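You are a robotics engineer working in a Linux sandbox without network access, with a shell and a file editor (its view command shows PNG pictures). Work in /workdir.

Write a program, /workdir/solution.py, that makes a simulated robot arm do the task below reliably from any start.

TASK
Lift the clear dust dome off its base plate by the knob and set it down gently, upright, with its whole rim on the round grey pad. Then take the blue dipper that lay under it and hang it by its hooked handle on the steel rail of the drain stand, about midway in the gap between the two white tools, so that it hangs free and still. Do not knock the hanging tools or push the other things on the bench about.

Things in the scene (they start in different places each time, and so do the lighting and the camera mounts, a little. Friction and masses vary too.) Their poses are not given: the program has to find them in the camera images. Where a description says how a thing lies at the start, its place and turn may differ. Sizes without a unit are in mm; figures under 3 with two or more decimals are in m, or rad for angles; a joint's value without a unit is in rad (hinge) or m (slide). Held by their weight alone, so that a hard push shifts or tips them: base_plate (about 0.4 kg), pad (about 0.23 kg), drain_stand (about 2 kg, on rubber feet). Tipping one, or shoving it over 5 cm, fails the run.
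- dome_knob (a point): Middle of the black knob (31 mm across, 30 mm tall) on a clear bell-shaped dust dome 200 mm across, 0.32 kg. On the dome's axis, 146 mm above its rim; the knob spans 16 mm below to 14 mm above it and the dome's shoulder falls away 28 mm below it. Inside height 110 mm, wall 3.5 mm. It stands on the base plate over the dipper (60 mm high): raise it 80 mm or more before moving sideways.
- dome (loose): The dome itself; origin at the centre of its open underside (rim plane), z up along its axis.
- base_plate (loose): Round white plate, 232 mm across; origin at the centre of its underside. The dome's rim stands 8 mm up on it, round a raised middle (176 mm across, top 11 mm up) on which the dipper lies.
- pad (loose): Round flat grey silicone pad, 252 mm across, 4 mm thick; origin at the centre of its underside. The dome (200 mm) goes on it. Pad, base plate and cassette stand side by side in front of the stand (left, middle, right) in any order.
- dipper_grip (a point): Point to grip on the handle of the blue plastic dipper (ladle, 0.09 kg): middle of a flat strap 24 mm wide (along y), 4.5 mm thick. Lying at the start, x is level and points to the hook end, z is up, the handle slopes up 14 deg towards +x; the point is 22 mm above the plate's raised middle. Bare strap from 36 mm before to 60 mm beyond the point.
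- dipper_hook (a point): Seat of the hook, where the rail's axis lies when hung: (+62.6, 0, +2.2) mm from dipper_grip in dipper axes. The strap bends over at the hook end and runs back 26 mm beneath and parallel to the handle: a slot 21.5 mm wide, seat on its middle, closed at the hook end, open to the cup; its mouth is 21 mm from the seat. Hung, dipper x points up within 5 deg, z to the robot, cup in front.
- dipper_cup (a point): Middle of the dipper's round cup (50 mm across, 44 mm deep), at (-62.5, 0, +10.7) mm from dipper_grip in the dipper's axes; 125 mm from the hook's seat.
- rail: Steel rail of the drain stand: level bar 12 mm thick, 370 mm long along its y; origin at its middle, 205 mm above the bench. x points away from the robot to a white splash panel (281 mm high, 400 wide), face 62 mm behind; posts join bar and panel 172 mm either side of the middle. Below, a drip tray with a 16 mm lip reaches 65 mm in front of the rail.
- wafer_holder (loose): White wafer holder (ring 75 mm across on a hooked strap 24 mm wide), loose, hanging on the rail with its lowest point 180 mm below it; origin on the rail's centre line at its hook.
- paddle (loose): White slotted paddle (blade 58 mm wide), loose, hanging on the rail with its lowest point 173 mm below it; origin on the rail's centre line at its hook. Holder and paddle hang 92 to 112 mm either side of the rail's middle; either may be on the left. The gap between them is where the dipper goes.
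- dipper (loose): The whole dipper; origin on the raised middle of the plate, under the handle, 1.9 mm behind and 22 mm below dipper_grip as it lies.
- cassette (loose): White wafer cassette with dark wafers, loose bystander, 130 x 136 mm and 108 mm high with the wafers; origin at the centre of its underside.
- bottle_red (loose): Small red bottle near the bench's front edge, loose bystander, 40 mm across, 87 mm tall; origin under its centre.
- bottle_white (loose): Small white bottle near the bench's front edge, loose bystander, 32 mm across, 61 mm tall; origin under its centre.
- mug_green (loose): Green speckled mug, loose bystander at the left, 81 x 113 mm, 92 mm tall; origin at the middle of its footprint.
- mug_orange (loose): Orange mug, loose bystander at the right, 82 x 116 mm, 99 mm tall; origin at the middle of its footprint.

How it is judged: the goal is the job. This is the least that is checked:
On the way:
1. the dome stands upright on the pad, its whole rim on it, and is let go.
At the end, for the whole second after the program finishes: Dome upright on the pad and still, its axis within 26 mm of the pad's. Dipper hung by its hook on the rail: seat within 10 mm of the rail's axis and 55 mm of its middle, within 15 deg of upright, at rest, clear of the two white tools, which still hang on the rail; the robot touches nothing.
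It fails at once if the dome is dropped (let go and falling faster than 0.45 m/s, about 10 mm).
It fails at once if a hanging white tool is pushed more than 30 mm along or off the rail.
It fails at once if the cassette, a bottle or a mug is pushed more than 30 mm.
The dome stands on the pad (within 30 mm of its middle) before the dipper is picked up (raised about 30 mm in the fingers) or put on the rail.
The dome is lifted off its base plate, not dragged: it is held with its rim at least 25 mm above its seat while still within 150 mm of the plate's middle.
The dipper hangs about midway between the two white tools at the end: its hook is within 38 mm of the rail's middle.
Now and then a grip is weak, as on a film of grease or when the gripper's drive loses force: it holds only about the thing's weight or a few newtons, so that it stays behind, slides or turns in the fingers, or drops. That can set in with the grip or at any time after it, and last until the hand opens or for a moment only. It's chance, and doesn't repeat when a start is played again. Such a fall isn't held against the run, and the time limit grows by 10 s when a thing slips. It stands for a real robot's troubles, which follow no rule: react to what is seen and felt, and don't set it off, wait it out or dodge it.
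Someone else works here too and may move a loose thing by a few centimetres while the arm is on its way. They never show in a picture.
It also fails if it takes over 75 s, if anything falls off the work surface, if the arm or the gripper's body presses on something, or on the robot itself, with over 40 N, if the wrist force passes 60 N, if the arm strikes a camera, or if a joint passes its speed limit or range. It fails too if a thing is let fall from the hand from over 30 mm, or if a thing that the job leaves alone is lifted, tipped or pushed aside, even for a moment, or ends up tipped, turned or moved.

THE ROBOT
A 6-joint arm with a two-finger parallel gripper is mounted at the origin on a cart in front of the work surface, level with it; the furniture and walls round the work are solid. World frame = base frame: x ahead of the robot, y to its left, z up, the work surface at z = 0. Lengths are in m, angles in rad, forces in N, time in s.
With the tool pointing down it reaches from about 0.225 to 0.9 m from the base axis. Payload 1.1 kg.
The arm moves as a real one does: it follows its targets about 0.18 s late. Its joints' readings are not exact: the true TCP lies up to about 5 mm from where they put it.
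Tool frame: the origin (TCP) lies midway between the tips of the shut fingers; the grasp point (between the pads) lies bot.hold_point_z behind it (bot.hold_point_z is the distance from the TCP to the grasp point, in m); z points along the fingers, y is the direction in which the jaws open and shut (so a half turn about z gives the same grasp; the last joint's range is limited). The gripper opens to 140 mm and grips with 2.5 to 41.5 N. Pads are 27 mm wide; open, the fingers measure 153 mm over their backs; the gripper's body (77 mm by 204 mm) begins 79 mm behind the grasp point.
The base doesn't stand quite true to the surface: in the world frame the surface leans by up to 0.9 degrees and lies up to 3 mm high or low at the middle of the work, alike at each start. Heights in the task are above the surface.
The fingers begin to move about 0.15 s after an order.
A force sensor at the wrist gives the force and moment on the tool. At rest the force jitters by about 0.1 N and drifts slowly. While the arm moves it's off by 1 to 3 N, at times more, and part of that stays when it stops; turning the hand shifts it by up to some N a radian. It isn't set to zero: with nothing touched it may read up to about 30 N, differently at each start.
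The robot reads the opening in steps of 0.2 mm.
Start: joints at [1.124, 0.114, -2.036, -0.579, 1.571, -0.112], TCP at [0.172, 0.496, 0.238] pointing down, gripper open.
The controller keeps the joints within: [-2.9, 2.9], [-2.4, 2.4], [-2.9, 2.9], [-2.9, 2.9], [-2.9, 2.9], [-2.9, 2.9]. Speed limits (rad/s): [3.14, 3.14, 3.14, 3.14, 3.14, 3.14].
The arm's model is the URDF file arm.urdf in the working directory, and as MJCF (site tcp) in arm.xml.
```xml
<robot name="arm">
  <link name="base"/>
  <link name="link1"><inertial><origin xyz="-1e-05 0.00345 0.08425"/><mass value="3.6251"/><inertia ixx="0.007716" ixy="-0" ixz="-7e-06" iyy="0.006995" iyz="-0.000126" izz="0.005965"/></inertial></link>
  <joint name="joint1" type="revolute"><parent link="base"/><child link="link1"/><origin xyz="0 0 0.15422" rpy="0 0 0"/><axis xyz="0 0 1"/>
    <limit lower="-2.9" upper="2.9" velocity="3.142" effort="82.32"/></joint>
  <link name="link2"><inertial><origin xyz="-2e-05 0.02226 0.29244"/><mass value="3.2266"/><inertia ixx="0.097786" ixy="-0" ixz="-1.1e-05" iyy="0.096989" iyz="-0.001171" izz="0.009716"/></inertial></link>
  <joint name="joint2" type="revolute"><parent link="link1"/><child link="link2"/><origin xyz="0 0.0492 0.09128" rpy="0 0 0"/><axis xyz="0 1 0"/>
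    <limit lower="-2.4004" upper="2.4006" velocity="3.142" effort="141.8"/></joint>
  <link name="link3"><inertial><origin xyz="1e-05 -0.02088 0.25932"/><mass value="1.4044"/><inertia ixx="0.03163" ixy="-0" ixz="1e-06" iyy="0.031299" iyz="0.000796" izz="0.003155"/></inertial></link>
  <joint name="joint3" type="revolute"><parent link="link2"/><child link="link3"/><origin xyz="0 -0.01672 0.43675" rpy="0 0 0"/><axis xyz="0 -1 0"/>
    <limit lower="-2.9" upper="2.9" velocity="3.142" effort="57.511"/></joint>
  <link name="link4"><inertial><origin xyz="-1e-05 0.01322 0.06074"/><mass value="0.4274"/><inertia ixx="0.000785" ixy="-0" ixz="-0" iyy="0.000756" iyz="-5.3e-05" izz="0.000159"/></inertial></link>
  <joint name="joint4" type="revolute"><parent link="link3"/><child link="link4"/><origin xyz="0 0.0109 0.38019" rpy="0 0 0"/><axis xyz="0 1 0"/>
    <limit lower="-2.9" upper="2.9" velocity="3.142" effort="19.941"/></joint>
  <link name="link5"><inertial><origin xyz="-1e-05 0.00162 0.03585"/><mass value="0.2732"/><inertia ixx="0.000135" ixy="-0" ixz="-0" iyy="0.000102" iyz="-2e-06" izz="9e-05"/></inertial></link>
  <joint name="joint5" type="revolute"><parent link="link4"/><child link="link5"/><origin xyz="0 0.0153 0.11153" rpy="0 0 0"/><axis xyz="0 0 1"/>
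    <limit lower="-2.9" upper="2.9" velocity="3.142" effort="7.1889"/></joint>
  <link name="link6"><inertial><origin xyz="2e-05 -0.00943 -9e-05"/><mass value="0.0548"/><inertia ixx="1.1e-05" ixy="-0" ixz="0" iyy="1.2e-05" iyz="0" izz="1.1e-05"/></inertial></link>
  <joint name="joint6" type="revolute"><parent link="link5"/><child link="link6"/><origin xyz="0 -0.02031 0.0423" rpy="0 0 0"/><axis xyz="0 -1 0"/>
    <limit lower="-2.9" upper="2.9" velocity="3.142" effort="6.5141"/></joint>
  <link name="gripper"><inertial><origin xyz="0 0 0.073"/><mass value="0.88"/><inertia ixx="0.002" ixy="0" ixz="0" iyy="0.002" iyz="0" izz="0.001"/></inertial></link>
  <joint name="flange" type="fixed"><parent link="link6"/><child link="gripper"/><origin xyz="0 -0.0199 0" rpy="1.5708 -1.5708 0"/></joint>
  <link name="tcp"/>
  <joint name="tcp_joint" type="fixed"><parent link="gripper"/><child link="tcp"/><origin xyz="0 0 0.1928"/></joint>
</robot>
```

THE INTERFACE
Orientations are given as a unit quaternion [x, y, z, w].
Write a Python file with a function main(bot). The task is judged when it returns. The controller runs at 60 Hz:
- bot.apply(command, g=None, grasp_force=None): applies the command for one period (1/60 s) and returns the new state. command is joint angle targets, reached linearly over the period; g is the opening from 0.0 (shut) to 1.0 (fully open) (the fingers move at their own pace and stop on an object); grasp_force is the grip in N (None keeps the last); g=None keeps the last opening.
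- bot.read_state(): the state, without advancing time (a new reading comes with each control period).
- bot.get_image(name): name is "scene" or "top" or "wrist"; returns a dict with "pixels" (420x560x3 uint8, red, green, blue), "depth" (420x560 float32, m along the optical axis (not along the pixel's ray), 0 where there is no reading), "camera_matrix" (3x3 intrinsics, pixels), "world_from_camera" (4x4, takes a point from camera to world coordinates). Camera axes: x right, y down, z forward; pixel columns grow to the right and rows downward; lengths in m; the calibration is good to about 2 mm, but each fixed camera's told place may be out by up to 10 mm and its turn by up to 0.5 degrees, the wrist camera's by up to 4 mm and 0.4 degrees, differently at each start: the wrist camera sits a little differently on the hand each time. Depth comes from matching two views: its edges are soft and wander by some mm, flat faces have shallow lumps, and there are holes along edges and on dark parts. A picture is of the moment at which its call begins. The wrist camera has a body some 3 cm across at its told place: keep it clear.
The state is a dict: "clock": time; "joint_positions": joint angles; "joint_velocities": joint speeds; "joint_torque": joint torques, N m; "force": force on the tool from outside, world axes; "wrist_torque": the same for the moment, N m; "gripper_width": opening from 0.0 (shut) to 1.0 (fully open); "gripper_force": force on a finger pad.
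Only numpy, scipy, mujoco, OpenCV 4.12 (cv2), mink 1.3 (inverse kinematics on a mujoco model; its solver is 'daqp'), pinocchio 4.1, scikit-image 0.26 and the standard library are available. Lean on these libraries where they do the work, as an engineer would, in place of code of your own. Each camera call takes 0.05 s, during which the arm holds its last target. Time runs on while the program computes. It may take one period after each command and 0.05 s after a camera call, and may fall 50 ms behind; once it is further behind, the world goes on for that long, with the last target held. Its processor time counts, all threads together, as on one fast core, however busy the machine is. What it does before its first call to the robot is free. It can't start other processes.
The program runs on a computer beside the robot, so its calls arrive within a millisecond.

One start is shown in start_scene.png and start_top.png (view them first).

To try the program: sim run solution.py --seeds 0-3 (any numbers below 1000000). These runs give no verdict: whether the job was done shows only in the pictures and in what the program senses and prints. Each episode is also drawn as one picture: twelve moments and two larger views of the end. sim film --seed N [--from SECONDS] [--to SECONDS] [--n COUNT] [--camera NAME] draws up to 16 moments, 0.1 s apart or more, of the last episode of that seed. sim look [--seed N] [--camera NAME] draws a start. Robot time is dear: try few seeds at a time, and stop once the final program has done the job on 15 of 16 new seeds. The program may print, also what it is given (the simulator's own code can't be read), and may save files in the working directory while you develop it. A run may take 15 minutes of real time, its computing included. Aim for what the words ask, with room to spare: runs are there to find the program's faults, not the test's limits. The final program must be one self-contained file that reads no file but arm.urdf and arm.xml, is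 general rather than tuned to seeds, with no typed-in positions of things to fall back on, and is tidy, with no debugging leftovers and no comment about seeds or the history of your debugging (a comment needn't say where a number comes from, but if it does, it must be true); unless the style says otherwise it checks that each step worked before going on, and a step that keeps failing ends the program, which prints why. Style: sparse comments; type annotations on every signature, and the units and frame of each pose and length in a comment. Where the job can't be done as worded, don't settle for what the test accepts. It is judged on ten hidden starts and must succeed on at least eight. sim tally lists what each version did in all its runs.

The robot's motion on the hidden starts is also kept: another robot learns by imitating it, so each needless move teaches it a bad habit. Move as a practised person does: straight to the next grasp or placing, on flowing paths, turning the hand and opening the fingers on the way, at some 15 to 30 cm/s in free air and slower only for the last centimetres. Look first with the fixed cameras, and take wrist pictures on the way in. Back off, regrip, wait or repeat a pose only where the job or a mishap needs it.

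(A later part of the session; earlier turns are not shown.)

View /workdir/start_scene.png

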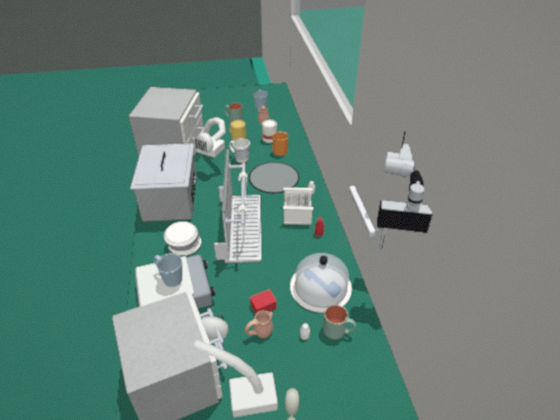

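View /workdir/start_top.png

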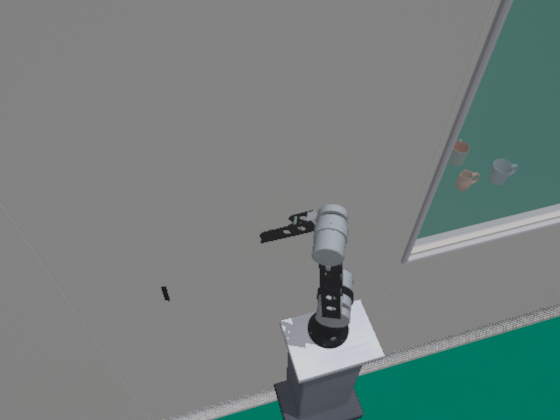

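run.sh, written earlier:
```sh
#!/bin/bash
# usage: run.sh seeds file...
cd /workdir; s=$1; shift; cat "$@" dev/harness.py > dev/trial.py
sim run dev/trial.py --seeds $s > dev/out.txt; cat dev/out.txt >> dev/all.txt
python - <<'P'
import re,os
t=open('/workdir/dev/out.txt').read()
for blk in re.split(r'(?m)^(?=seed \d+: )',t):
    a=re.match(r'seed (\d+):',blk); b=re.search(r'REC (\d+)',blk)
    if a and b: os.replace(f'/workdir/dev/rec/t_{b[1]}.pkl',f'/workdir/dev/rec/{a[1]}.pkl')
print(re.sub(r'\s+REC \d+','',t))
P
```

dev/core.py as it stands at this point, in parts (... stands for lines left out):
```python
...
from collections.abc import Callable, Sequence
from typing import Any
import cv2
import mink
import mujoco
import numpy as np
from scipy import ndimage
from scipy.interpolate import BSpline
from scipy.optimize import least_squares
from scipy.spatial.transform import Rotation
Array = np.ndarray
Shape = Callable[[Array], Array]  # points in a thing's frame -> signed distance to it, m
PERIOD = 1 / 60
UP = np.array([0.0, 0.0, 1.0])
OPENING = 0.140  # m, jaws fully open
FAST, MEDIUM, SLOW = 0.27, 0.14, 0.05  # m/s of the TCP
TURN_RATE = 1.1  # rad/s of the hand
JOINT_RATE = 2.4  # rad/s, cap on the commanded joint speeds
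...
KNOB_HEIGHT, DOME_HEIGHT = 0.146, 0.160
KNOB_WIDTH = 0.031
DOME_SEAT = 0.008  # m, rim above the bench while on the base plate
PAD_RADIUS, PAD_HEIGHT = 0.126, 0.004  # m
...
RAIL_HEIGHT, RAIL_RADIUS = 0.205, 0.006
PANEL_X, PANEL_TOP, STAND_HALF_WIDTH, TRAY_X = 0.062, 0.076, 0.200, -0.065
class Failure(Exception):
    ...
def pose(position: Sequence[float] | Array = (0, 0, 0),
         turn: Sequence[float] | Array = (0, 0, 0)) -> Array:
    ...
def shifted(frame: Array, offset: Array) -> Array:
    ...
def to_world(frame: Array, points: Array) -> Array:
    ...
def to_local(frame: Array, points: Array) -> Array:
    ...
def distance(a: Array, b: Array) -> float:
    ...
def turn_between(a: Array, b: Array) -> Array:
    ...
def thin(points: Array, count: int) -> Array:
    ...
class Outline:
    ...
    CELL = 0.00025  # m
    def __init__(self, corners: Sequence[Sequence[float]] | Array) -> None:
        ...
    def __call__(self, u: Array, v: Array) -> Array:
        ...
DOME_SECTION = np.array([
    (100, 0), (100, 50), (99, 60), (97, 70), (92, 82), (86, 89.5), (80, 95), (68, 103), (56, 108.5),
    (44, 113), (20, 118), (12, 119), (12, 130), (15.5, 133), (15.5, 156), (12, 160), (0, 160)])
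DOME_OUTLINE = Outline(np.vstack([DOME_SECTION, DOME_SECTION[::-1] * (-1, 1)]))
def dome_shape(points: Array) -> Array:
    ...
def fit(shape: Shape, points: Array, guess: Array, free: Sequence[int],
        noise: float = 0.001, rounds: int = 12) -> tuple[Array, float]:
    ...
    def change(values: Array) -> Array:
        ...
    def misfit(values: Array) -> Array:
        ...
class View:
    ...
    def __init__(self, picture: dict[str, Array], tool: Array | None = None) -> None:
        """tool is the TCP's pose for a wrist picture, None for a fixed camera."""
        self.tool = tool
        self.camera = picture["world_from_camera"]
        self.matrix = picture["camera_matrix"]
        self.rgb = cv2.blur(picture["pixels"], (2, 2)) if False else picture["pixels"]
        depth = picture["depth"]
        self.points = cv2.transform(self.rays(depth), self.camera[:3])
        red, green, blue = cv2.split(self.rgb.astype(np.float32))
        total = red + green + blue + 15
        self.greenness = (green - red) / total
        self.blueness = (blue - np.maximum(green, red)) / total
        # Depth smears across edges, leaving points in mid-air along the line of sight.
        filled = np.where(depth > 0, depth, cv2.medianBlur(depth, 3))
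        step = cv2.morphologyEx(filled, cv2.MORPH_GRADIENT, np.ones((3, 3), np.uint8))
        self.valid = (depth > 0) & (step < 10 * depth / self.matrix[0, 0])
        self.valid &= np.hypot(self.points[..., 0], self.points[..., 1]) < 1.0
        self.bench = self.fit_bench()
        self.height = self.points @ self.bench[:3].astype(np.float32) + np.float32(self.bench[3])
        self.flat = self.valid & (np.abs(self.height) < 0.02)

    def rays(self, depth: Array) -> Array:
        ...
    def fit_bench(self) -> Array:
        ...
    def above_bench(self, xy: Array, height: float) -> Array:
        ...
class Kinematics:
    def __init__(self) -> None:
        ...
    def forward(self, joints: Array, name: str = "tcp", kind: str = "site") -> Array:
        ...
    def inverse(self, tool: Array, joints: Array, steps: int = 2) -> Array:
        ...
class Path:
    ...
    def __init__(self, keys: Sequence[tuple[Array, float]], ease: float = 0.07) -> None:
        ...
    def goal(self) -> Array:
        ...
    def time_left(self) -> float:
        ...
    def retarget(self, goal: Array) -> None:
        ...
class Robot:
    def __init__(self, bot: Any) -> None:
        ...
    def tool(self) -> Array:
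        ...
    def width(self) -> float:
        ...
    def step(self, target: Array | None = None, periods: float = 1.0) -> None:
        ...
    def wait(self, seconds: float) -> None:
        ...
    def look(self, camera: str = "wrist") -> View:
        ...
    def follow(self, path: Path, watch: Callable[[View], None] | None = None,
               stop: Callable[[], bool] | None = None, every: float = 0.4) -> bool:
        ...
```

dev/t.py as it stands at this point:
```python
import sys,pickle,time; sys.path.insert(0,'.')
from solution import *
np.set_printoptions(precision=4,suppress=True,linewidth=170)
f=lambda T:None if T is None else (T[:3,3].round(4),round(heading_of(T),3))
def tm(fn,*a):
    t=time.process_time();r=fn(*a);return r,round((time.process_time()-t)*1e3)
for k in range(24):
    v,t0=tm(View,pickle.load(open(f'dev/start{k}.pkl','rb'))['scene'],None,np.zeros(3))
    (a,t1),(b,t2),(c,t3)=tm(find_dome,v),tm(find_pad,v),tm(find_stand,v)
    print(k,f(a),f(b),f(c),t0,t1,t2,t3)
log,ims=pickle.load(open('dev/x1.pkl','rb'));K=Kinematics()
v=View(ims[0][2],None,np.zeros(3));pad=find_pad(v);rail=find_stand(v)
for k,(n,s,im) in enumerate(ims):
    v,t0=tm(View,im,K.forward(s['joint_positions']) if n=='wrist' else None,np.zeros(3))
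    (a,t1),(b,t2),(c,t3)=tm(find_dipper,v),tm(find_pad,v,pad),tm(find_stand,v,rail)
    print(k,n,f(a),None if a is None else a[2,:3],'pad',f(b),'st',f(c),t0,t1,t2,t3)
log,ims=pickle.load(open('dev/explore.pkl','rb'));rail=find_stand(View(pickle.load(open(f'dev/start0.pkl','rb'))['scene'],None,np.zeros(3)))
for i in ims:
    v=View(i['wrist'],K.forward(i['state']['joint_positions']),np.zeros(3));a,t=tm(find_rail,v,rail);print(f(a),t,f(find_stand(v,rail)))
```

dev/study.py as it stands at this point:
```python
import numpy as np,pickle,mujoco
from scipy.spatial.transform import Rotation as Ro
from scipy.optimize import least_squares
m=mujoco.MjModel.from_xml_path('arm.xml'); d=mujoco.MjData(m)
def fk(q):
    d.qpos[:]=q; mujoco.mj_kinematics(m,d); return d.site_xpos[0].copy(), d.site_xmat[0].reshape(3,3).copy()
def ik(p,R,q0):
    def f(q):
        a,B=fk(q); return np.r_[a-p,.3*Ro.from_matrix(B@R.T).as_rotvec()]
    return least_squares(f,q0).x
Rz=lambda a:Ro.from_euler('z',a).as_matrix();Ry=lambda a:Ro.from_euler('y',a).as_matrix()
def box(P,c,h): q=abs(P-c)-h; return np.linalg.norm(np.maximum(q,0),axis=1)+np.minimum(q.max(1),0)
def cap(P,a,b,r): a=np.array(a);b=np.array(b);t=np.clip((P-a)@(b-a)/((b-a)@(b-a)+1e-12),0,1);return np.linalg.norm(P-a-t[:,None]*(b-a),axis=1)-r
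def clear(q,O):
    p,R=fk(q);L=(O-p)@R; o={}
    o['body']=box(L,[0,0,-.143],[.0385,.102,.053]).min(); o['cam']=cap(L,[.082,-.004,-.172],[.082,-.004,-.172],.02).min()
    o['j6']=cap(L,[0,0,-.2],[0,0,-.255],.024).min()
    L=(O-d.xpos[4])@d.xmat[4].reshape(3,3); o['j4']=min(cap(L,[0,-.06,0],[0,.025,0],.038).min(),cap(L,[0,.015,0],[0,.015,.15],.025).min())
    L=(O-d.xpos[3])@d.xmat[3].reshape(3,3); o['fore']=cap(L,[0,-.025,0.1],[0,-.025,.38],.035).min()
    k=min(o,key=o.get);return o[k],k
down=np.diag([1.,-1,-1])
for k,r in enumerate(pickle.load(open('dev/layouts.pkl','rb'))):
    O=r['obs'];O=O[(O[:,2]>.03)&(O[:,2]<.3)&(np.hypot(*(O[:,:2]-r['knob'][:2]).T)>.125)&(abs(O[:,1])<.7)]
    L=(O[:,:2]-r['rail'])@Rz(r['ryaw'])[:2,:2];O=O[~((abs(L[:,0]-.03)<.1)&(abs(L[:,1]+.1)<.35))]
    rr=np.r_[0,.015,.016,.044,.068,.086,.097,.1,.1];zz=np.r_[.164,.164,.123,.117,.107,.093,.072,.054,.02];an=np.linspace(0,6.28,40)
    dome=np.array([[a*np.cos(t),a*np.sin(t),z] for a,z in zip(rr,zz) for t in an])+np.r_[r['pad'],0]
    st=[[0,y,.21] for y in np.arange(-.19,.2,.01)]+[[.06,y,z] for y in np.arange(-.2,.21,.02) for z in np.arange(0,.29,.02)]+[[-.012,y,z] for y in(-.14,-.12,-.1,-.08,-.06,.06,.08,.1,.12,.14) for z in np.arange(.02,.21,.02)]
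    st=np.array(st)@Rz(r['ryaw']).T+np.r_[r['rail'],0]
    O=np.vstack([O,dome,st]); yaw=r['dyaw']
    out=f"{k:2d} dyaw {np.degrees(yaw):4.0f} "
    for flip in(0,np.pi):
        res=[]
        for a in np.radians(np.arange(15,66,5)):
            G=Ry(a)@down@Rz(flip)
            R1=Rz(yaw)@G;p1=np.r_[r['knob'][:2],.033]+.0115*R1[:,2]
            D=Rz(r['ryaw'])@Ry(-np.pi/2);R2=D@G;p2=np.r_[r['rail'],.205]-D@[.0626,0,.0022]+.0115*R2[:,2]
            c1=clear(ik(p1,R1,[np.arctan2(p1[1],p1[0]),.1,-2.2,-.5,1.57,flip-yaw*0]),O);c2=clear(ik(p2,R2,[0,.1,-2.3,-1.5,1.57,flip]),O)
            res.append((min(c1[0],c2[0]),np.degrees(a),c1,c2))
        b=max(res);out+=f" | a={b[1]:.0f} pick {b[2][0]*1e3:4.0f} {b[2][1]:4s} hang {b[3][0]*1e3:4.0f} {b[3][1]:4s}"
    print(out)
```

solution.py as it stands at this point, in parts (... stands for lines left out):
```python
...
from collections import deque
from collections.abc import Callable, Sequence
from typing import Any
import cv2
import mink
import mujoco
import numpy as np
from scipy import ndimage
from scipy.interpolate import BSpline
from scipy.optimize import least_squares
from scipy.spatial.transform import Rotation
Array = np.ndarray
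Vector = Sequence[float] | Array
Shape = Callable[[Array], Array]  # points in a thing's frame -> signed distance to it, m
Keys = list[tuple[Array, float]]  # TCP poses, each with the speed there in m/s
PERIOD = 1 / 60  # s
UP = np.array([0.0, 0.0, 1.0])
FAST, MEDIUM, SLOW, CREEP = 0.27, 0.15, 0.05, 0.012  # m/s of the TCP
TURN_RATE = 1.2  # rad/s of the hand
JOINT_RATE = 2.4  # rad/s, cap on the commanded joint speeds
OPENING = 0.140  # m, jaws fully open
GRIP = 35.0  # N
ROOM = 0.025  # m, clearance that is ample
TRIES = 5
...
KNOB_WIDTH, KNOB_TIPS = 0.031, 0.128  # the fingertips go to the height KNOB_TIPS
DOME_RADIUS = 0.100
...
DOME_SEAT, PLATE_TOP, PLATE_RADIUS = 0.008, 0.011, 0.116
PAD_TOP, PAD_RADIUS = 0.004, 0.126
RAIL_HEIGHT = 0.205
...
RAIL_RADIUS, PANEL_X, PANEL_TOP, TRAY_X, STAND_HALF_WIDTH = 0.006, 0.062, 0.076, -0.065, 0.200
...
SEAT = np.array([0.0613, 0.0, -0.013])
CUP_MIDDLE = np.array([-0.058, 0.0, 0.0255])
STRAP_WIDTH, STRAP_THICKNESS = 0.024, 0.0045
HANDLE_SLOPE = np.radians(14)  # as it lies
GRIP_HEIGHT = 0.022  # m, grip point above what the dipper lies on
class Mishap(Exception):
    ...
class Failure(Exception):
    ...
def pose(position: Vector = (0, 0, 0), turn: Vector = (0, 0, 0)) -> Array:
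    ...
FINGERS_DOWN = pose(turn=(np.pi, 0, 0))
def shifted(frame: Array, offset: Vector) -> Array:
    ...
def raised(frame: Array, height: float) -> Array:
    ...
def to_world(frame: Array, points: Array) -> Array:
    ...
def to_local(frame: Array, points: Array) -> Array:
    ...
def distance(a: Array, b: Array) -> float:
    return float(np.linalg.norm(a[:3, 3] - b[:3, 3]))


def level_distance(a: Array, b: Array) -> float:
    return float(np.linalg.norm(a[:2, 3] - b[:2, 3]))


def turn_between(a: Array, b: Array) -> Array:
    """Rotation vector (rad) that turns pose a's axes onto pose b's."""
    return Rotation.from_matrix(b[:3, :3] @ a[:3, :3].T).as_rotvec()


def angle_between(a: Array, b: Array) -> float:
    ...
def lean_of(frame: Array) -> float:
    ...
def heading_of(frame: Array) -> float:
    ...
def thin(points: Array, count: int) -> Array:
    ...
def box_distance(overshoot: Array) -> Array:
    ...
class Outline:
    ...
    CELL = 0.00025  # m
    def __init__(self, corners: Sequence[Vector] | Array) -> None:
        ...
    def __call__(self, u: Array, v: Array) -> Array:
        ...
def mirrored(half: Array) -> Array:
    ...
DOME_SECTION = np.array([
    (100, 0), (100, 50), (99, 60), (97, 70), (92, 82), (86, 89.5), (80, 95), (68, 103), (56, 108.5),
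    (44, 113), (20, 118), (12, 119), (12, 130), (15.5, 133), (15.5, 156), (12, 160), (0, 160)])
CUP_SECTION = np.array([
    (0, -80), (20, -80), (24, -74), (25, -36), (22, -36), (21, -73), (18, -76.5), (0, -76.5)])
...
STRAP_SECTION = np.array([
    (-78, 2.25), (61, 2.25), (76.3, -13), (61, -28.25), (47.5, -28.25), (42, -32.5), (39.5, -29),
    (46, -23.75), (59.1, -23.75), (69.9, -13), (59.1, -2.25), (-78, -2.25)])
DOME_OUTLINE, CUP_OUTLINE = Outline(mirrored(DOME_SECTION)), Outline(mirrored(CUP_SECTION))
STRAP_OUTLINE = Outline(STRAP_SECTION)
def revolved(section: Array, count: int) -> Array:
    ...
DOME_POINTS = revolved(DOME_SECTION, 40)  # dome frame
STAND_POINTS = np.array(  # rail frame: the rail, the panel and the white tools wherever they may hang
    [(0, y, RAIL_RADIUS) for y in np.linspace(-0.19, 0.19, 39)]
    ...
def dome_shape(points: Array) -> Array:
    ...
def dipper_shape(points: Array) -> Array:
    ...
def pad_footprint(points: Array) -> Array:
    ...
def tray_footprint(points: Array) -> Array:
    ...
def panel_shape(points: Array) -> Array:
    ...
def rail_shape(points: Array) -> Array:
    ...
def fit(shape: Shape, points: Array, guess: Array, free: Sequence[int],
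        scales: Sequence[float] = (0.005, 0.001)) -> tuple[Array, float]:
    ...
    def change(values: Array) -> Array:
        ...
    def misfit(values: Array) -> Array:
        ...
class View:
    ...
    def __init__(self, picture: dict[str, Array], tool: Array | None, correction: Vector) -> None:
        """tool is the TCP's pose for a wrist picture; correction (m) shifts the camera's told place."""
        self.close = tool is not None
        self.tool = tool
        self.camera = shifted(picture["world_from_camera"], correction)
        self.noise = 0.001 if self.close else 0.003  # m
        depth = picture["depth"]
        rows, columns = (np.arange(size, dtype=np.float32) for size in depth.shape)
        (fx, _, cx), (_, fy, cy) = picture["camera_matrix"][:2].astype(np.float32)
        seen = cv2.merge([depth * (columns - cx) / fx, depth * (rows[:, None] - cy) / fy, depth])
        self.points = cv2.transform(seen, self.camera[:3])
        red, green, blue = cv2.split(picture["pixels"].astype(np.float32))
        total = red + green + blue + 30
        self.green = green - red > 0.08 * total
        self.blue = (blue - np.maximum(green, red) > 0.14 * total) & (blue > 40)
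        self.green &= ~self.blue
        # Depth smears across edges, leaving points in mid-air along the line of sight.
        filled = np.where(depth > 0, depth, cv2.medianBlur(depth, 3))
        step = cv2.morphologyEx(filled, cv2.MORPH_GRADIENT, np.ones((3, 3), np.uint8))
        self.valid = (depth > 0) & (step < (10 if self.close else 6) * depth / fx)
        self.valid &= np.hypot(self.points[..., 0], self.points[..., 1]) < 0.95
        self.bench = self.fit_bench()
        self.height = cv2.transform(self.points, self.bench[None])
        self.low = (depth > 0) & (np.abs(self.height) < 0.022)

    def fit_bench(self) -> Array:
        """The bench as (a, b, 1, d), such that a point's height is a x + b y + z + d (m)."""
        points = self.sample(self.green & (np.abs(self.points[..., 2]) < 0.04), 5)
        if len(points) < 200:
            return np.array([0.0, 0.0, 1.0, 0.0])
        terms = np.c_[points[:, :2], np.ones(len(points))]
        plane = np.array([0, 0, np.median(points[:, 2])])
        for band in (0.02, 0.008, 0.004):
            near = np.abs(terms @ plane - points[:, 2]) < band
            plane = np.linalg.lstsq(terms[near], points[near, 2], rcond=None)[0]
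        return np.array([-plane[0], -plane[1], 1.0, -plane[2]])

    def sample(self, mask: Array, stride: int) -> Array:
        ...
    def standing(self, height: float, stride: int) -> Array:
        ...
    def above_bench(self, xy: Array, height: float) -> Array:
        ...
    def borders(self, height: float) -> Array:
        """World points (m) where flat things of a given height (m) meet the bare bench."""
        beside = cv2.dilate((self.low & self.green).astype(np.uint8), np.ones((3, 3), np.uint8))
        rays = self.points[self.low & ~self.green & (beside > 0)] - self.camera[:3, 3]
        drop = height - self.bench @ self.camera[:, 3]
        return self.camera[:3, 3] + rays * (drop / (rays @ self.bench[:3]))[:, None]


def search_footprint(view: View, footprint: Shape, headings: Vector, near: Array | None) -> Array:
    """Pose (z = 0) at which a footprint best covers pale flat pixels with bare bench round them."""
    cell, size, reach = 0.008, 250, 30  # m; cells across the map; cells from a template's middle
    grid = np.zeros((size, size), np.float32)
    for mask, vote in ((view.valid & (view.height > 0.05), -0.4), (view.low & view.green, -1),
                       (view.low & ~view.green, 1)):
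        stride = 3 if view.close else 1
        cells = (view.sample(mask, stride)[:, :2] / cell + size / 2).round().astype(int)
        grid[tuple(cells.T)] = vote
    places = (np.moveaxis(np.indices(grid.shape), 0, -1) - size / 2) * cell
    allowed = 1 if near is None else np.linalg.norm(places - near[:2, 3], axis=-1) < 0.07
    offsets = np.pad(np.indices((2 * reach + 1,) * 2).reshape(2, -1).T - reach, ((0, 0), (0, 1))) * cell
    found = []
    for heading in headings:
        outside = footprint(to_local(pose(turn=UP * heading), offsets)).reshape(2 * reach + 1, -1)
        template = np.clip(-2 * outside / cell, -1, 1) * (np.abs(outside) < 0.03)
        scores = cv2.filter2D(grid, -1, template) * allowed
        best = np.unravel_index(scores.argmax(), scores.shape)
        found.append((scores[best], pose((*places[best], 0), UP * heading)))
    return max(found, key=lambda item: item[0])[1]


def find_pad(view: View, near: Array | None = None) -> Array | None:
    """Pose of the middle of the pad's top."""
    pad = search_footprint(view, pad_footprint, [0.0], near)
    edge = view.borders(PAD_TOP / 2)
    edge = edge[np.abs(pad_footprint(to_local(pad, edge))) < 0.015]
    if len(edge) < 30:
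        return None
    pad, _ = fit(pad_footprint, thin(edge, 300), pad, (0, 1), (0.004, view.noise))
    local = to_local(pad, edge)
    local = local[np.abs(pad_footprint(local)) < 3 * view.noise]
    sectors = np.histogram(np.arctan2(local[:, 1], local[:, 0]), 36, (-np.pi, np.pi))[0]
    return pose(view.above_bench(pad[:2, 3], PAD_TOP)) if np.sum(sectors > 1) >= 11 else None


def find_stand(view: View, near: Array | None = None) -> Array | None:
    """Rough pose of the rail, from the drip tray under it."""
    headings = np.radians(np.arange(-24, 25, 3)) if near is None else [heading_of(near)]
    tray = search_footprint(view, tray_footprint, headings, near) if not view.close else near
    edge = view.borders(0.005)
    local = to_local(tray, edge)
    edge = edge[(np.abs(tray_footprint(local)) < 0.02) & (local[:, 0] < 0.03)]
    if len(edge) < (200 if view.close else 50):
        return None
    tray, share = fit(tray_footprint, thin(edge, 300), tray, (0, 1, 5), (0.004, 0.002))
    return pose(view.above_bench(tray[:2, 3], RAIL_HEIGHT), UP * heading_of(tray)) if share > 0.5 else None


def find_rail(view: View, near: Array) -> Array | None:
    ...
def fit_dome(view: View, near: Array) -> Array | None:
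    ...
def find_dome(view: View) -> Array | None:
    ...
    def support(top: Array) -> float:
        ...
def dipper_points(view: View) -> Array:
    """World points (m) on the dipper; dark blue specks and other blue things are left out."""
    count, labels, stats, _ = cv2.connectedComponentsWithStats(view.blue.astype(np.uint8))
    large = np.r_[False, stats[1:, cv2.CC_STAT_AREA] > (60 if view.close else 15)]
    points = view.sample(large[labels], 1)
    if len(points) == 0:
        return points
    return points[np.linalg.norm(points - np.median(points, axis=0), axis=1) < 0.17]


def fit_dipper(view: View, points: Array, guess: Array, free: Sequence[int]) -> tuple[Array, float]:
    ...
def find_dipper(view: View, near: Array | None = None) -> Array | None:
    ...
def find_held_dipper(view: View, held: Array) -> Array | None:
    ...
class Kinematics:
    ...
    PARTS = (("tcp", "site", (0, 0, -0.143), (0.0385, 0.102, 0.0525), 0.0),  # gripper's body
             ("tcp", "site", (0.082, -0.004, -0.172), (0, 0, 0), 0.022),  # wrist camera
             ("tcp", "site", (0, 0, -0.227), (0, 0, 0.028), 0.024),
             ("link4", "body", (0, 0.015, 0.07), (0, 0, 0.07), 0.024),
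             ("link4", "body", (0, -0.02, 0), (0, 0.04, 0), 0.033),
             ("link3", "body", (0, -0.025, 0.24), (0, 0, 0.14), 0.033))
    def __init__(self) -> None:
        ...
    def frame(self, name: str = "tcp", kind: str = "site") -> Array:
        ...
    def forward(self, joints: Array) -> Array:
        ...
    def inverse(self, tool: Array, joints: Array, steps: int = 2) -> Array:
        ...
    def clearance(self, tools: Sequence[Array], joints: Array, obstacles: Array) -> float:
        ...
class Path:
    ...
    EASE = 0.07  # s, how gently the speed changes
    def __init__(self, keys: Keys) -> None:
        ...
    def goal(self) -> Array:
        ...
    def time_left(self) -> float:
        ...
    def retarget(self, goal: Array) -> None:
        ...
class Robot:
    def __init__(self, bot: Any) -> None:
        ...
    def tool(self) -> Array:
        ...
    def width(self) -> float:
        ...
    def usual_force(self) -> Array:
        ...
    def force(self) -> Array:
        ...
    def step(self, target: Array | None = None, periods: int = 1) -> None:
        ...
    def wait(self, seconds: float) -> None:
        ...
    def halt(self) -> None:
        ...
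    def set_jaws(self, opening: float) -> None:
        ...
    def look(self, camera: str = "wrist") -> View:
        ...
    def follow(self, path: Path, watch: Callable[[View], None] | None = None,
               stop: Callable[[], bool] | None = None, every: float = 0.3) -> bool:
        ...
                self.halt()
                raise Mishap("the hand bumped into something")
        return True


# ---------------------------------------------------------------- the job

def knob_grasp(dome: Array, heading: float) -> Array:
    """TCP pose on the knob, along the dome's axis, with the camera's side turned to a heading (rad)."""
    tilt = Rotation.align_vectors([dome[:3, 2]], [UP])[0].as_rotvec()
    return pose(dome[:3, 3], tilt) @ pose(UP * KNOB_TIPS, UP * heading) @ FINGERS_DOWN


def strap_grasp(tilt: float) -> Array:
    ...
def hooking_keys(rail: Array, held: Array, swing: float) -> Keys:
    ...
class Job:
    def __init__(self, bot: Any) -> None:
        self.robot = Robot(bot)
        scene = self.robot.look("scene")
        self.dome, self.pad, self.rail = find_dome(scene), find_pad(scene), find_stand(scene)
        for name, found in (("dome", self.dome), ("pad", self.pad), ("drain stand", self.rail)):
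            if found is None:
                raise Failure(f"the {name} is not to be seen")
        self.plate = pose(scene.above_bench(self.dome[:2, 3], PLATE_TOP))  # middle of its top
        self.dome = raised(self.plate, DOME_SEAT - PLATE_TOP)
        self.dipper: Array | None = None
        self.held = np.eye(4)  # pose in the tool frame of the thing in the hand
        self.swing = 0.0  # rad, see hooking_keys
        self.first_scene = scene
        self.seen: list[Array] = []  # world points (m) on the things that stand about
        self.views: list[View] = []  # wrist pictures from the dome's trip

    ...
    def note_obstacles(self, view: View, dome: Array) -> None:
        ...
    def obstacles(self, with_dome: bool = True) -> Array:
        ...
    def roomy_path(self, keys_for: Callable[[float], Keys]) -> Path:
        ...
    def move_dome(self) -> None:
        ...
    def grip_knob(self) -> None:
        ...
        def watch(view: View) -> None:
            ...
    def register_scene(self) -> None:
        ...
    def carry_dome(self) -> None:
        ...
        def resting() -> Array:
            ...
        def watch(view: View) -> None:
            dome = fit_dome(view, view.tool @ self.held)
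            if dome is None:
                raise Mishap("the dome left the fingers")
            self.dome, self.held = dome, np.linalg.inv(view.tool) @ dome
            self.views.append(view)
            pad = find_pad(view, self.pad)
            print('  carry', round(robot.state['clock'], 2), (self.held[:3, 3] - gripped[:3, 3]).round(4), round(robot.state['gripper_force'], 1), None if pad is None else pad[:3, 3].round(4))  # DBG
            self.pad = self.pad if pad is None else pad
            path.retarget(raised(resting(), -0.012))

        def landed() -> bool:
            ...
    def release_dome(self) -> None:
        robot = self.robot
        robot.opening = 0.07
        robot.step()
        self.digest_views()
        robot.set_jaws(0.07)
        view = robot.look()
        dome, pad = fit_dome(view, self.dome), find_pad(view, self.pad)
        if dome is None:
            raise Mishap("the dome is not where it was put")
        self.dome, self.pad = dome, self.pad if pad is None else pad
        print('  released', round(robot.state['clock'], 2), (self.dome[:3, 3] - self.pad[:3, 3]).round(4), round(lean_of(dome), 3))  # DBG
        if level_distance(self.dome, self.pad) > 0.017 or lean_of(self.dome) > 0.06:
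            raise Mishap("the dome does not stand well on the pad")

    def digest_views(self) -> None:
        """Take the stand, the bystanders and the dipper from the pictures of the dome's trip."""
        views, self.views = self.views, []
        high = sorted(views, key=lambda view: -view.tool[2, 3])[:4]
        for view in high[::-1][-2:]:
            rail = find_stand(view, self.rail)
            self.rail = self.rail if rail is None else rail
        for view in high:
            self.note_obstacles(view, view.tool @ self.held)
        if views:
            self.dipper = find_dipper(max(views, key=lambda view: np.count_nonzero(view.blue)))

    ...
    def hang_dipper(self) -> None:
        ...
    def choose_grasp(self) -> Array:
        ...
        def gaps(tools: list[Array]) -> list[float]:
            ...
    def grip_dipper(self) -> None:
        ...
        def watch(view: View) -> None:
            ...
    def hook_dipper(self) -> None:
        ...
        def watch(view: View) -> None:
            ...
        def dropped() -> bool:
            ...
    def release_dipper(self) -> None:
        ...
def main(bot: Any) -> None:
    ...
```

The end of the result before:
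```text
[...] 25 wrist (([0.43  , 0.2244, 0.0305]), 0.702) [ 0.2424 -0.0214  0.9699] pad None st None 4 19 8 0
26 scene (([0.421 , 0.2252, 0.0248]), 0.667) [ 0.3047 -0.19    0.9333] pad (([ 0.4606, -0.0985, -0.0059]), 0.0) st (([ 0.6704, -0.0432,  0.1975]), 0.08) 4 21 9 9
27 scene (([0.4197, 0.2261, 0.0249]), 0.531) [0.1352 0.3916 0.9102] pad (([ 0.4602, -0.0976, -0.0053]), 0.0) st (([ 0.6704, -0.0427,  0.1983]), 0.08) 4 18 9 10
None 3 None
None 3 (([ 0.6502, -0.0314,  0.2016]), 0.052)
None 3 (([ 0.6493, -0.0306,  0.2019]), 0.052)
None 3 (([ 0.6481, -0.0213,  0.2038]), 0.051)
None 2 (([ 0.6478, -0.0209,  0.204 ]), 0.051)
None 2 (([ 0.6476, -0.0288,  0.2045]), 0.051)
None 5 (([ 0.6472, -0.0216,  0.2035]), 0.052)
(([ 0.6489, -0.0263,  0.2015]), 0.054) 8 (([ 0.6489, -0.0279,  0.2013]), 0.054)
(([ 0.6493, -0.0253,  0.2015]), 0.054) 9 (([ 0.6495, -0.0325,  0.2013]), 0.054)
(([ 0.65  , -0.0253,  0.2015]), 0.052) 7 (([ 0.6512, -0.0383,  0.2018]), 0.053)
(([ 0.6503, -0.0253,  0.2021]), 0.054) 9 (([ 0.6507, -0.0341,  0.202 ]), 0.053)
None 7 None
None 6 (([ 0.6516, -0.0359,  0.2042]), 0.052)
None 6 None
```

```bash
cd /workdir; python - <<'E'
s=open('solution.py').read()
s=s.replace('''        depth = picture["depth"]
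        rows, columns = (np.arange(size, dtype=np.float32) for size in depth.shape)
        (fx, _, cx), (_, fy, cy) = picture["camera_matrix"][:2].astype(np.float32)
        seen = cv2.merge([depth * (columns - cx) / fx, depth * (rows[:, None] - cy) / fy, depth])
        self.points = cv2.transform(seen, self.camera[:3])
''','''        self.matrix = picture["camera_matrix"].astype(np.float32)
        self.depth = depth = picture["depth"]
        self.points = self.unproject(depth)
''').replace("* depth / fx)","* depth / self.matrix[0, 0])")
s=s.replace('''    def fit_bench(self)''','''    def unproject(self, depth: Array) -> Array:
        rows, columns = (np.arange(size, dtype=np.float32) for size in depth.shape)
        (fx, _, cx), (_, fy, cy) = self.matrix[:2]
        seen = cv2.merge([depth * (columns - cx) / fx, depth * (rows[:, None] - cy) / fy, depth])
        return cv2.transform(seen, self.camera[:3])

    def fit_bench(self)''')
s=s.replace('''    count, labels, stats, _ = cv2''','''    _, labels, stats, _ = cv2''')
s=s.replace('''    points = view.sample(large[labels], 1)
''','''    # Its outline has no sound depth, so borrows that of the pixels just inside.
    own, far = large[labels], np.float32(9)
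    depth = np.where(own & view.valid, view.depth, far)
    depth = np.where(depth < far, depth, cv2.erode(depth, np.ones((5, 5), np.uint8)))
    points = view.unproject(depth)[own & (depth < far)].astype(float)
''')
s=s.replace('''def search_footprint(view: View, footprint: Shape, headings: Vector, near: Array | None) -> Array:
    """Pose (z = 0) at which a footprint best covers pale flat pixels with bare bench round them."""''','''def search_footprint(view: View, footprint: Shape, headings: Vector, allowed: Shape) -> Array:
    """Pose (z = 0) at which a footprint best covers pale flat pixels with bare bench round them.

    allowed is negative at the places (x, y in m) where it may be.
    """''')
s=s.replace('''    allowed = 1 if near is None else np.linalg.norm(places - near[:2, 3], axis=-1) < 0.07
''','''    possible = allowed(places) < 0
''').replace("template) * allowed","template) * possible")
s=s.replace('''def find_pad(view: View, near: Array | None = None) -> Array | None:
    """Pose of the middle of the pad's top."""
    pad = search_footprint(view, pad_footprint, [0.0], near)
''','''def find_pad(view: View, plate: Array, near: Array | None = None) -> Array | None:
    """Pose of the middle of the pad's top; the plate's pose is needed as the two look alike."""
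    def allowed(places: Array) -> Array:
        on_plate = PLATE_RADIUS - np.linalg.norm(places - plate[:2, 3], axis=-1)
        return on_plate if near is None else np.linalg.norm(places - near[:2, 3], axis=-1) - 0.07

    pad = search_footprint(view, pad_footprint, [0.0], allowed)
''')
s=s.replace('''    headings = np.radians(np.arange(-24, 25, 3)) if near is None else [heading_of(near)]
    tray = search_footprint(view, tray_footprint, headings, near) if not view.close else near
''','''    tray = near
    if tray is None:
        tray = search_footprint(view, tray_footprint, np.radians(np.arange(-24, 25, 3)), lambda places: -places[..., 0])
''')
s=s.replace("find_pad(view, self.pad)","find_pad(view, self.plate, self.pad)")
s=s.replace('''        self.dome, self.pad, self.rail = find_dome(scene), find_pad(scene), find_stand(scene)
        for name, found in (("dome", self.dome), ("pad", self.pad), ("drain stand", self.rail)):
            if found is None:
                raise Failure(f"the {name} is not to be seen")
        self.plate = pose(scene.above_bench(self.dome[:2, 3], PLATE_TOP))  # middle of its top
        self.dome = raised(self.plate, DOME_SEAT - PLATE_TOP)
''','''        dome = required(find_dome(scene), "dome")
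        self.plate = pose(scene.above_bench(dome[:2, 3], PLATE_TOP))  # middle of its top
        self.dome = raised(self.plate, DOME_SEAT - PLATE_TOP)
        self.pad = required(find_pad(scene, self.plate), "pad")
        self.rail = required(find_stand(scene), "drain stand")
''')
s=s.replace('''def knob_grasp(''','''def required(found: Array | None, name: str) -> Array:
    if found is None:
        raise Mishap(f"the {name} is not to be seen")
    return found


def knob_grasp(''',1)
open('solution.py','w').write(s)
E
cat > dev/t.py <<'E'
import sys,pickle,time; sys.path.insert(0,'.')
from solution import *
np.set_printoptions(precision=4,suppress=True,linewidth=170)
f=lambda T:None if T is None else (T[:3,3].round(4),round(heading_of(T),3))
for k in range(24):
    v=View(pickle.load(open(f'dev/start{k}.pkl','rb'))['scene'],None,np.zeros(3))
    tray=search_footprint(v, tray_footprint, np.radians(np.arange(-24, 25, 3)), lambda places: -places[..., 0])
    edge=v.borders(.005);l=to_local(tray,edge);e=edge[(np.abs(tray_footprint(l)) < 0.02) & (l[:, 0] < 0.03)]
    T,sh=fit(tray_footprint, thin(e, 300), tray, (0, 1, 5), (0.004, 0.002))
    print(k,f(find_pad(v,find_dome(v))),f(tray),f(T),len(e),round(sh,2))
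log,ims=pickle.load(open('dev/x1.pkl','rb'));K=Kinematics()
for k,(n,s,im) in enumerate(ims):
    v=View(im,K.forward(s['joint_positions']) if n=='wrist' else None,np.zeros(3))
    a=find_dipper(v)
    if a is not None: print(k,n,f(a),a[2,:3],np.mean(abs(dipper_shape(to_local(a,dipper_points(v))))<2.5*v.noise))
E
export OMP_NUM_THREADS=1 OPENBLAS_NUM_THREADS=1; python dev/t.py | sed 's/array//g'
```

```text
0 (([ 0.3938, -0.0857, -0.0019]), 0.0) (([ 0.624, -0.016,  0.   ]), -0.052) (([ 0.6345, -0.0268,  0.    ]), 0.033) 90 1.0
1 (([ 0.7063,  0.0109, -0.0056]), 0.0) (([ 0.672, -0.064,  0.   ]), -0.052) (([ 0.6763, -0.0647,  0.    ]), -0.004) 95 0.98
2 (([ 0.4235,  0.226 , -0.0178]), 0.0) (([0.68 , 0.096, 0.   ]), 0.052) (([0.6914, 0.094 , 0.    ]), 0.093) 115 0.95
3 (([0.4258, 0.2732, 0.0045]), 0.0) (([0.664, 0.024, 0.   ]), 0.052) (([0.6748, 0.0199, 0.    ]), 0.069) 100 0.97
4 (([0.4168, 0.0982, 0.0119]), 0.0) (([0.648, 0.12 , 0.   ]), 0.052) (([0.6573, 0.1097, 0.    ]), 0.043) 107 1.0
5 (([0.4362, 0.1759, 0.0029]), 0.0) (([0.664, 0.04 , 0.   ]), 0.052) (([0.6776, 0.0328, 0.    ]), 0.092) 94 0.97
6 (([0.4802, 0.3958, 0.0045]), 0.0) (([0.64 , 0.048, 0.   ]), -0.052) (([0.6431, 0.0429, 0.    ]), -0.07) 102 0.93
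7 (([ 0.4445,  0.3854, -0.0024]), 0.0) (([ 0.664, -0.008,  0.   ]), -0.052) (([ 0.6697, -0.0173,  0.    ]), 0.021) 99 1.0
8 (([0.4477, 0.003 , 0.0061]), 0.0) (([0.672, 0.024, 0.   ]), -0.052) (([0.6732, 0.0173, 0.    ]), -0.032) 98 0.97
9 (([ 0.4201, -0.2548, -0.0107]), 0.0) (([0.688, 0.04 , 0.   ]), 0.052) (([0.702 , 0.0327, 0.    ]), 0.116) 93 1.0
10 (([ 0.4714, -0.0369,  0.0013]), 0.0) (([0.696, 0.032, 0.   ]), -0.052) (([0.7008, 0.0297, 0.    ]), -0.051) 95 0.94
11 (([0.4339, 0.2845, 0.0044]), 0.0) (([0.672, 0.08 , 0.   ]), 0.052) (([0.6731, 0.0744, 0.    ]), 0.018) 103 0.98
12 (([0.4205, 0.396 , 0.0059]), 0.0) (([0.68 , 0.072, 0.   ]), 0.052) (([0.6922, 0.0628, 0.    ]), 0.097) 106 1.0
13 (([0.4143, 0.3298, 0.0007]), 0.0) (([0.464, 0.392, 0.   ]), -0.157) (([0.4645, 0.4031, 0.    ]), -0.207) 53 0.5
14 (([ 0.4532, -0.2863, -0.0052]), 0.0) (([ 0.672, -0.104,  0.   ]), 0.052) (([ 0.6772, -0.1032,  0.    ]), 0.016) 100 0.89
15 (([ 0.51  , -0.2794, -0.0088]), 0.0) (([0.696, 0.016, 0.   ]), -0.052) (([0.7032, 0.0033, 0.    ]), -0.015) 92 0.99
16 (([ 0.4583,  0.0154, -0.0107]), 0.0) (([0.68 , 0.056, 0.   ]), -0.052) (([0.6901, 0.0507, 0.    ]), 0.009) 103 0.97
17 (([0.7245, 0.103 , 0.0089]), 0.0) (([0.688, 0.024, 0.   ]), 0.052) (([0.6936, 0.0248, 0.    ]), 0.02) 116 0.87
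18 (([ 0.412 ,  0.3601, -0.0122]), 0.0) (([ 0.696, -0.072,  0.   ]), -0.105) (([ 0.6989, -0.0722,  0.    ]), -0.123) 89 0.91
19 (([ 0.4492, -0.2975,  0.0036]), 0.0) (([ 0.704, -0.064,  0.   ]), 0.052) (([ 0.7106, -0.0653,  0.    ]), 0.067) 104 0.95
20 (([0.4112, 0.3949, 0.0062]), 0.0) (([ 0.688, -0.024,  0.   ]), -0.105) (([ 0.6884, -0.0287,  0.    ]), -0.094) 95 0.95
21 (([0.456 , 0.2925, 0.0025]), 0.0) (([ 0.664, -0.08 ,  0.   ]), -0.052) (([ 0.6701, -0.0848,  0.    ]), -0.013) 92 0.99
22 (([ 0.4623,  0.0414, -0.0059]), 0.0) (([0.68, 0.  , 0.  ]), 0.0) (([ 0.6838, -0.0035,  0.    ]), -0.001) 99 0.95
23 (([ 0.441 , -0.1109, -0.0058]), 0.0) (([ 0.664, -0.04 ,  0.   ]), 0.052) (([ 0.6705, -0.042 ,  0.    ]), 0.08) 105 0.97
12 wrist (([0.427 , 0.2264, 0.0314]), 0.683) [0.2411 0.0161 0.9704] 0.9756283320639756
13 wrist (([0.4229, 0.2262, 0.0304]), 0.725) [ 0.23   -0.0371  0.9725] 0.9673328209069946
16 scene (([0.4201, 0.2299, 0.0259]), 0.463) [0.1851 0.5449 0.8178] 0.9421052631578948
19 wrist (([0.4264, 0.2269, 0.0316]), 0.709) [ 0.2339 -0.0375  0.9715] 0.9679725478981984
20 wrist (([0.4266, 0.2263, 0.0313]), 0.701) [ 0.2347 -0.0272  0.9717] 0.9677213167146053
21 wrist (([0.4273, 0.225 , 0.0317]), 0.702) [ 0.2378 -0.0128  0.9712] 0.9638478465891229
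22 wrist (([0.4276, 0.2257, 0.0322]), 0.72) [ 0.2389 -0.0211  0.9708] 0.9718787878787879
23 wrist (([0.4285, 0.2246, 0.0323]), 0.689) [ 0.2419 -0.0072  0.9703] 0.9811197916666666
24 wrist (([0.4293, 0.2265, 0.0333]), 0.709) [ 0.244  -0.0122  0.9697] 0.9980350877192983
25 wrist (([0.4308, 0.2253, 0.0309]), 0.712) [ 0.2416 -0.0204  0.9702] 0.9947368421052631
26 scene (([0.4222, 0.2257, 0.0276]), 0.622) [0.2638 0.0963 0.9598] 0.9301075268817204
27 scene (([0.4191, 0.2282, 0.0266]), 0.46) [0.1349 0.5723 0.8089] 0.9731182795698925
```

```bash
cd /workdir; python - <<'E'
s=open('solution.py').read()
a=s.index("    cell, size, reach = 0.008");b=s.index("def find_pad")
s=s[:a]+'''    cell, size, reach = 0.01, 200, 26  # m; cells across the map; cells from a template's middle

    def marked(mask: Array) -> Array:
        grid = np.zeros((size, size), np.float32)
        cells = view.sample(mask, 3 if view.close else 1)[:, :2] / cell + size / 2
        grid[tuple(cells.round().astype(int).T)] = 1
        return grid

    pale, bare, tall = marked(view.low & ~view.green), marked(view.low & view.green), marked(view.height > 0.05)
    places = (np.moveaxis(np.indices((size, size)), 0, -1) - size / 2) * cell
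    possible = allowed(places) < 0
    offsets = np.pad(np.indices((2 * reach + 1,) * 2).reshape(2, -1).T - reach, ((0, 0), (0, 1))) * cell
    found = []
    for heading in headings:
        outside = footprint(to_local(pose(turn=UP * heading), offsets)).reshape(2 * reach + 1, -1)
        inner = np.clip(0.5 - outside / cell, 0, 1)
        rim = (1 - inner) * (outside < 0.03)
        scores = cv2.filter2D(pale - 2 * bare - 0.3 * tall, -1, inner) + cv2.filter2D(bare - pale, -1, rim)
        scores = np.where(possible, scores, -np.inf)
        best = np.unravel_index(scores.argmax(), scores.shape)
        found.append((scores[best], pose((*places[best], 0), UP * heading)))
    return max(found, key=lambda item: item[0])[1]


'''+s[b:]
s=s.replace('''        on_plate = PLATE_RADIUS - np.linalg.norm(places - plate[:2, 3], axis=-1)
        return on_plate if near is None else np.linalg.norm(places - near[:2, 3], axis=-1) - 0.07
''','''        return -away(places, plate) + 0.2 if near is None else away(places, near) - 0.07
''')
s=s.replace('''def turn_between(''','''def away(points: Array, frame: Array) -> Array:
    """Level distance (m) of points from a pose's origin."""
    return np.linalg.norm(points[..., :2] - frame[:2, 3], axis=-1)


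def turn_between(''',1)
s=s.replace('''def find_stand(view: View, near: Array | None = None) -> Array | None:
    """Rough pose of the rail, from the drip tray under it."""
    tray = near
    if tray is None:
        tray = search_footprint(view, tray_footprint, np.radians(np.arange(-24, 25, 3)), lambda places: -places[..., 0])
''','''def find_stand(view: View, pad: Array) -> Array | None:
    """Rough pose of the rail anywhere in the picture but on the pad."""
    headings = np.radians(np.arange(-24, 25, 4))
    return fit_stand(view, search_footprint(view, tray_footprint, headings, lambda places: 0.16 - away(places, pad)))


def fit_stand(view: View, tray: Array) -> Array | None:
    """Rough pose of the rail from the drip tray under it, which is within 2 cm of a given pose."""
''')
s=s.replace("find_stand(view, self.rail)","fit_stand(view, self.rail)").replace("find_stand(scene)","find_stand(scene, self.pad)")
open('solution.py','w').write(s)
E
cat > dev/t.py <<'E'
import sys,pickle,time; sys.path.insert(0,'.')
from solution import *
np.set_printoptions(precision=4,suppress=True,linewidth=170)
f=lambda T:None if T is None else (T[:3,3].round(4),round(heading_of(T),3))
L=pickle.load(open('dev/layouts.pkl','rb'))
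for k in range(24):
    v=View(pickle.load(open(f'dev/start{k}.pkl','rb'))['scene'],None,np.zeros(3))
    p=find_pad(v,find_dome(v)); r=find_stand(v,p)
    print(k,(p[:2,3]-L[k]['pad']).round(3),(r[:2,3]-L[k]['rail']).round(3),end='; ')
E
python dev/t.py; dev/run.sh 23 solution.py
```

```text
0 [-0.001 -0.001] [ 0.01  -0.002]; 1 [-0.006  0.004] [ 0.001 -0.   ]; 2 [-0.001  0.001] [ 0.006 -0.001]; 3 [ 0.001 -0.002] [ 0.01  -0.005]; 4 [0.003 0.003] [ 0.002 -0.005]; 5 [0.001 0.001] [ 0.003 -0.002]; 6 [-0.005  0.001] [0.008 0.008]; 7 [-0.  0.] [ 0.005 -0.002]; 8 [ 0.003 -0.002] [0.008 0.002]; 9 [-0.005  0.   ] [ 0.007 -0.002]; 10 [-0.004 -0.002] [0.006 0.005]; 11 [-0.001 -0.001] [ 0.008 -0.001]; 12 [0.005 0.001] [ 0.007 -0.002]; 13 [-0.001  0.005] [ 0.007 -0.004]; 14 [-0.002 -0.001] [0.002 0.001]; 15 [ 0.005 -0.004] [ 0.008 -0.002]; 16 [-0.007  0.003] [0.005 0.005]; 17 [-0.003  0.008] [ 0.009 -0.   ]; 18 [-0.003 -0.005] [0.004 0.003]; 19 [-0.005 -0.003] [ 0.006 -0.001]; 20 [-0.004 -0.   ] [0.003 0.007]; 21 [ 0.001 -0.003] [ 0.005 -0.   ]; 22 [-0.003  0.006] [0.009 0.001]; 23 [-0.004 -0.006] [0.006 0.003]; seed 23: stopped at 19.46 s: the program stopped with an error, or used up its computing time (19.46 s, 0.06 s of it while the program computed)
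  peaks (forces smoothed over 0.04 s; joint_speed as a share of its limit): {'wrist_N': 15.91, 'joint_speed': 0.48}; upsets: ['pad was moved 27 mm at 5.3 s']
  printed:
    Traceback (most recent call last):
      File "/workdir/dev/trial.py", line 1014, in main
        print('REC',name); pickle.dump((r.log,r.ims),open(f'dev/rec/t_{name}.pkl','wb'))
                           ~~~~~~~~~~~^^^^^^^^^^^^^^^^^^^^^^^^^^^^^^^^^^^^^^^^^^^^^^^^^^
    OSError: [Errno 27] File too large
      corr [ 0.0048 -0.0043  0.0091]
      carry 3.79 [0.0007 0.001  0.    ] 35.0 [ 0.4457 -0.1144  0.0053]
      carry 4.16 [ 0.0002  0.0009 -0.0001] 35.0 [ 0.4456 -0.115   0.0051]
      carry 4.53 [ 0.0003  0.0008 -0.0001] 35.0 [ 0.4452 -0.1157  0.0049]
      carry 4.89 [ 0.0001  0.001  -0.    ] 35.0 [ 0.4415 -0.1113  0.0043]
      carry 5.26 [ 0.     0.001 -0.   ] 35.0 [ 0.4418 -0.1092  0.0038]
      carry 5.62 [ 0.     0.001 -0.   ] 35.0 [ 0.4616 -0.0931  0.0035]
      carry 5.99 [0.0001 0.0009 0.0001] 35.0 [ 0.462  -0.0939  0.0036]
      carry 6.36 [ 0.0002  0.0011 -0.    ] 35.0 [ 0.4625 -0.0938  0.0039]
      carry 6.72 [ 0.0003  0.0009 -0.    ] 35.0 [ 0.4627 -0.0936  0.004 ]
      landed 7.03 [0.0004 0.0009 0.0012]
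      released 7.41 [0.0002 0.0006 0.0012] 0.004
      gaps [63. 56. 50. 44. 38. 32. 26. 21. 17.] [-27. -30. -30. -19.   2.  21.  21.  17.  14.]
      grasp 7.41 [45.  0. 38.] 0.0213 [0.427 0.227 0.032] [ 0.676 -0.048  0.205]
      path 0.0 0.0258 0.0258
      dipper 7.78 None
      dipper 8.14 None
      dipper 8.51 (array([0.4255, 0.2269, 0.0317]), array([0.24 , 0.019, 0.971]), 0.7)
      dipper 8.88 (array([0.4268, 0.2262, 0.032 ]), array([ 0.241, -0.011,  0.971]), 0.705)
      dipper 9.24 (array([0.4276, 0.2263, 0.0321]), array([0.239, 0.006, 0.971]), 0.695)
      dipper 9.61 (array([0.4287, 0.2249, 0.0326]), array([ 0.244, -0.011,  0.97 ]), 0.689)
      dipper 9.97 (array([0.4294, 0.2258, 0.033 ]), array([0.245, 0.006, 0.97 ]), 0.691)
      dipper 10.34 (array([0.43  , 0.2255, 0.0333]), array([ 0.241, -0.013,  0.97 ]), 0.695)
      dipper 10.71 (array([0.4298, 0.226 , 0.0337]), array([0.242, 0.008, 0.97 ]), 0.691)
      path 0.0 0.0214 0.0213
      hook 11.72 4.8 35.0 (array([0.0003, 0.0006, 0.    ]), np.float64(0.007)) None
      hook 12.09 4.4 35.0 (array([ 0.0004,  0.0003, -0.    ]), np.float64(0.011)) None
      hook 12.46 4.1 35.0 (array([ 0.0003, -0.0005, -0.0002]), np.float64(0.01)) None
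      hook 12.82 3.7 35.0 (array([ 0.0003, -0.0008,  0.    ]), np.float64(0.008)) None
      hook 13.19 3.4 35.0 (array([ 0.0003, -0.0005, -0.    ]), np.float64(0.006)) None
      hook 13.56 3.0 35.0 (array([0.0004, 0.0005, 0.0001]), np.float64(0.004)) None
      hook 13.93 2.7 35.0 (array([ 0.0005,  0.0012, -0.0001]), np.float64(0.007)) (array([ 0.6759, -0.0434,  0.2061]), 0.089)
      hook 14.29 2.3 35.0 (array([ 0.0004,  0.0004, -0.    ]), np.float64(0.007)) (array([ 0.6758, -0.0474,  0.2053]), 0.088)
      hook 14.66 2.0 35.0 (array([0.0004, 0.0001, 0.0001]), np.float64(0.003)) (array([ 0.6761, -0.0494,  0.2048]), 0.088)
      hook 15.03 1.6 35.0 (array([0.0004, 0.0011, 0.0001]), np.float64(0.003)) (array([ 0.6765, -0.0494,  0.2049]), 0.089)
      hook 15.39 1.3 35.0 (array([ 0.0004, -0.0005,  0.0001]), np.float64(0.003)) (array([ 0.6764, -0.0494,  0.2052]), 0.088)
      hook 15.76 0.9 35.0 (array([0.0005, 0.    , 0.0002]), np.float64(0.005)) (array([ 0.6763, -0.0494,  0.2053]), 0.088)
      hook 16.12 0.6 35.0 (array([0.0004, 0.0008, 0.0003]), np.float64(-0.002)) (array([ 0.6765, -0.0493,  0.2054]), 0.088)
      hook 16.49 0.2 35.0 (array([0.0004, 0.0004, 0.0002]), np.float64(0.004)) (array([ 0.6766, -0.0483,  0.2055]), 0.089)
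      hung 18.26 True 1.0 [-0.0002 -0.0015 -0.0007] [ 0.4 -0.4 -1.1]
      hung 18.41 True 0.99 [-0.0003 -0.0005 -0.0005] [ 0.  -0.9 -0.1]
      hung 18.56 True 0.99 [-0.0001  0.001  -0.0005] [-0.7 -0.8  0.5]
      hung 18.71 True 1.0 [ 0.0001  0.0005 -0.0005] [-0.4 -0.6 -0.1]
      hung 18.86 True 1.0 [-0.0003  0.001  -0.0004] [ 0.1 -0.9  2. ]
      hung 19.01 True 1.0 [-0.0003 -0.0009 -0.0003] [ 0.1 -1.  -2.4]
      hung 19.16 True 0.99 [-0.0001 -0.0013 -0.0003] [ 0.6 -0.9 -0.1]
      hung 19.31 True 0.99 [-0.0002 -0.0007 -0.0003] [ 0.5 -0.8 -2.1]
seed 23 drawn, picture: /workdir/pics/film_31_23.png
1 run
```

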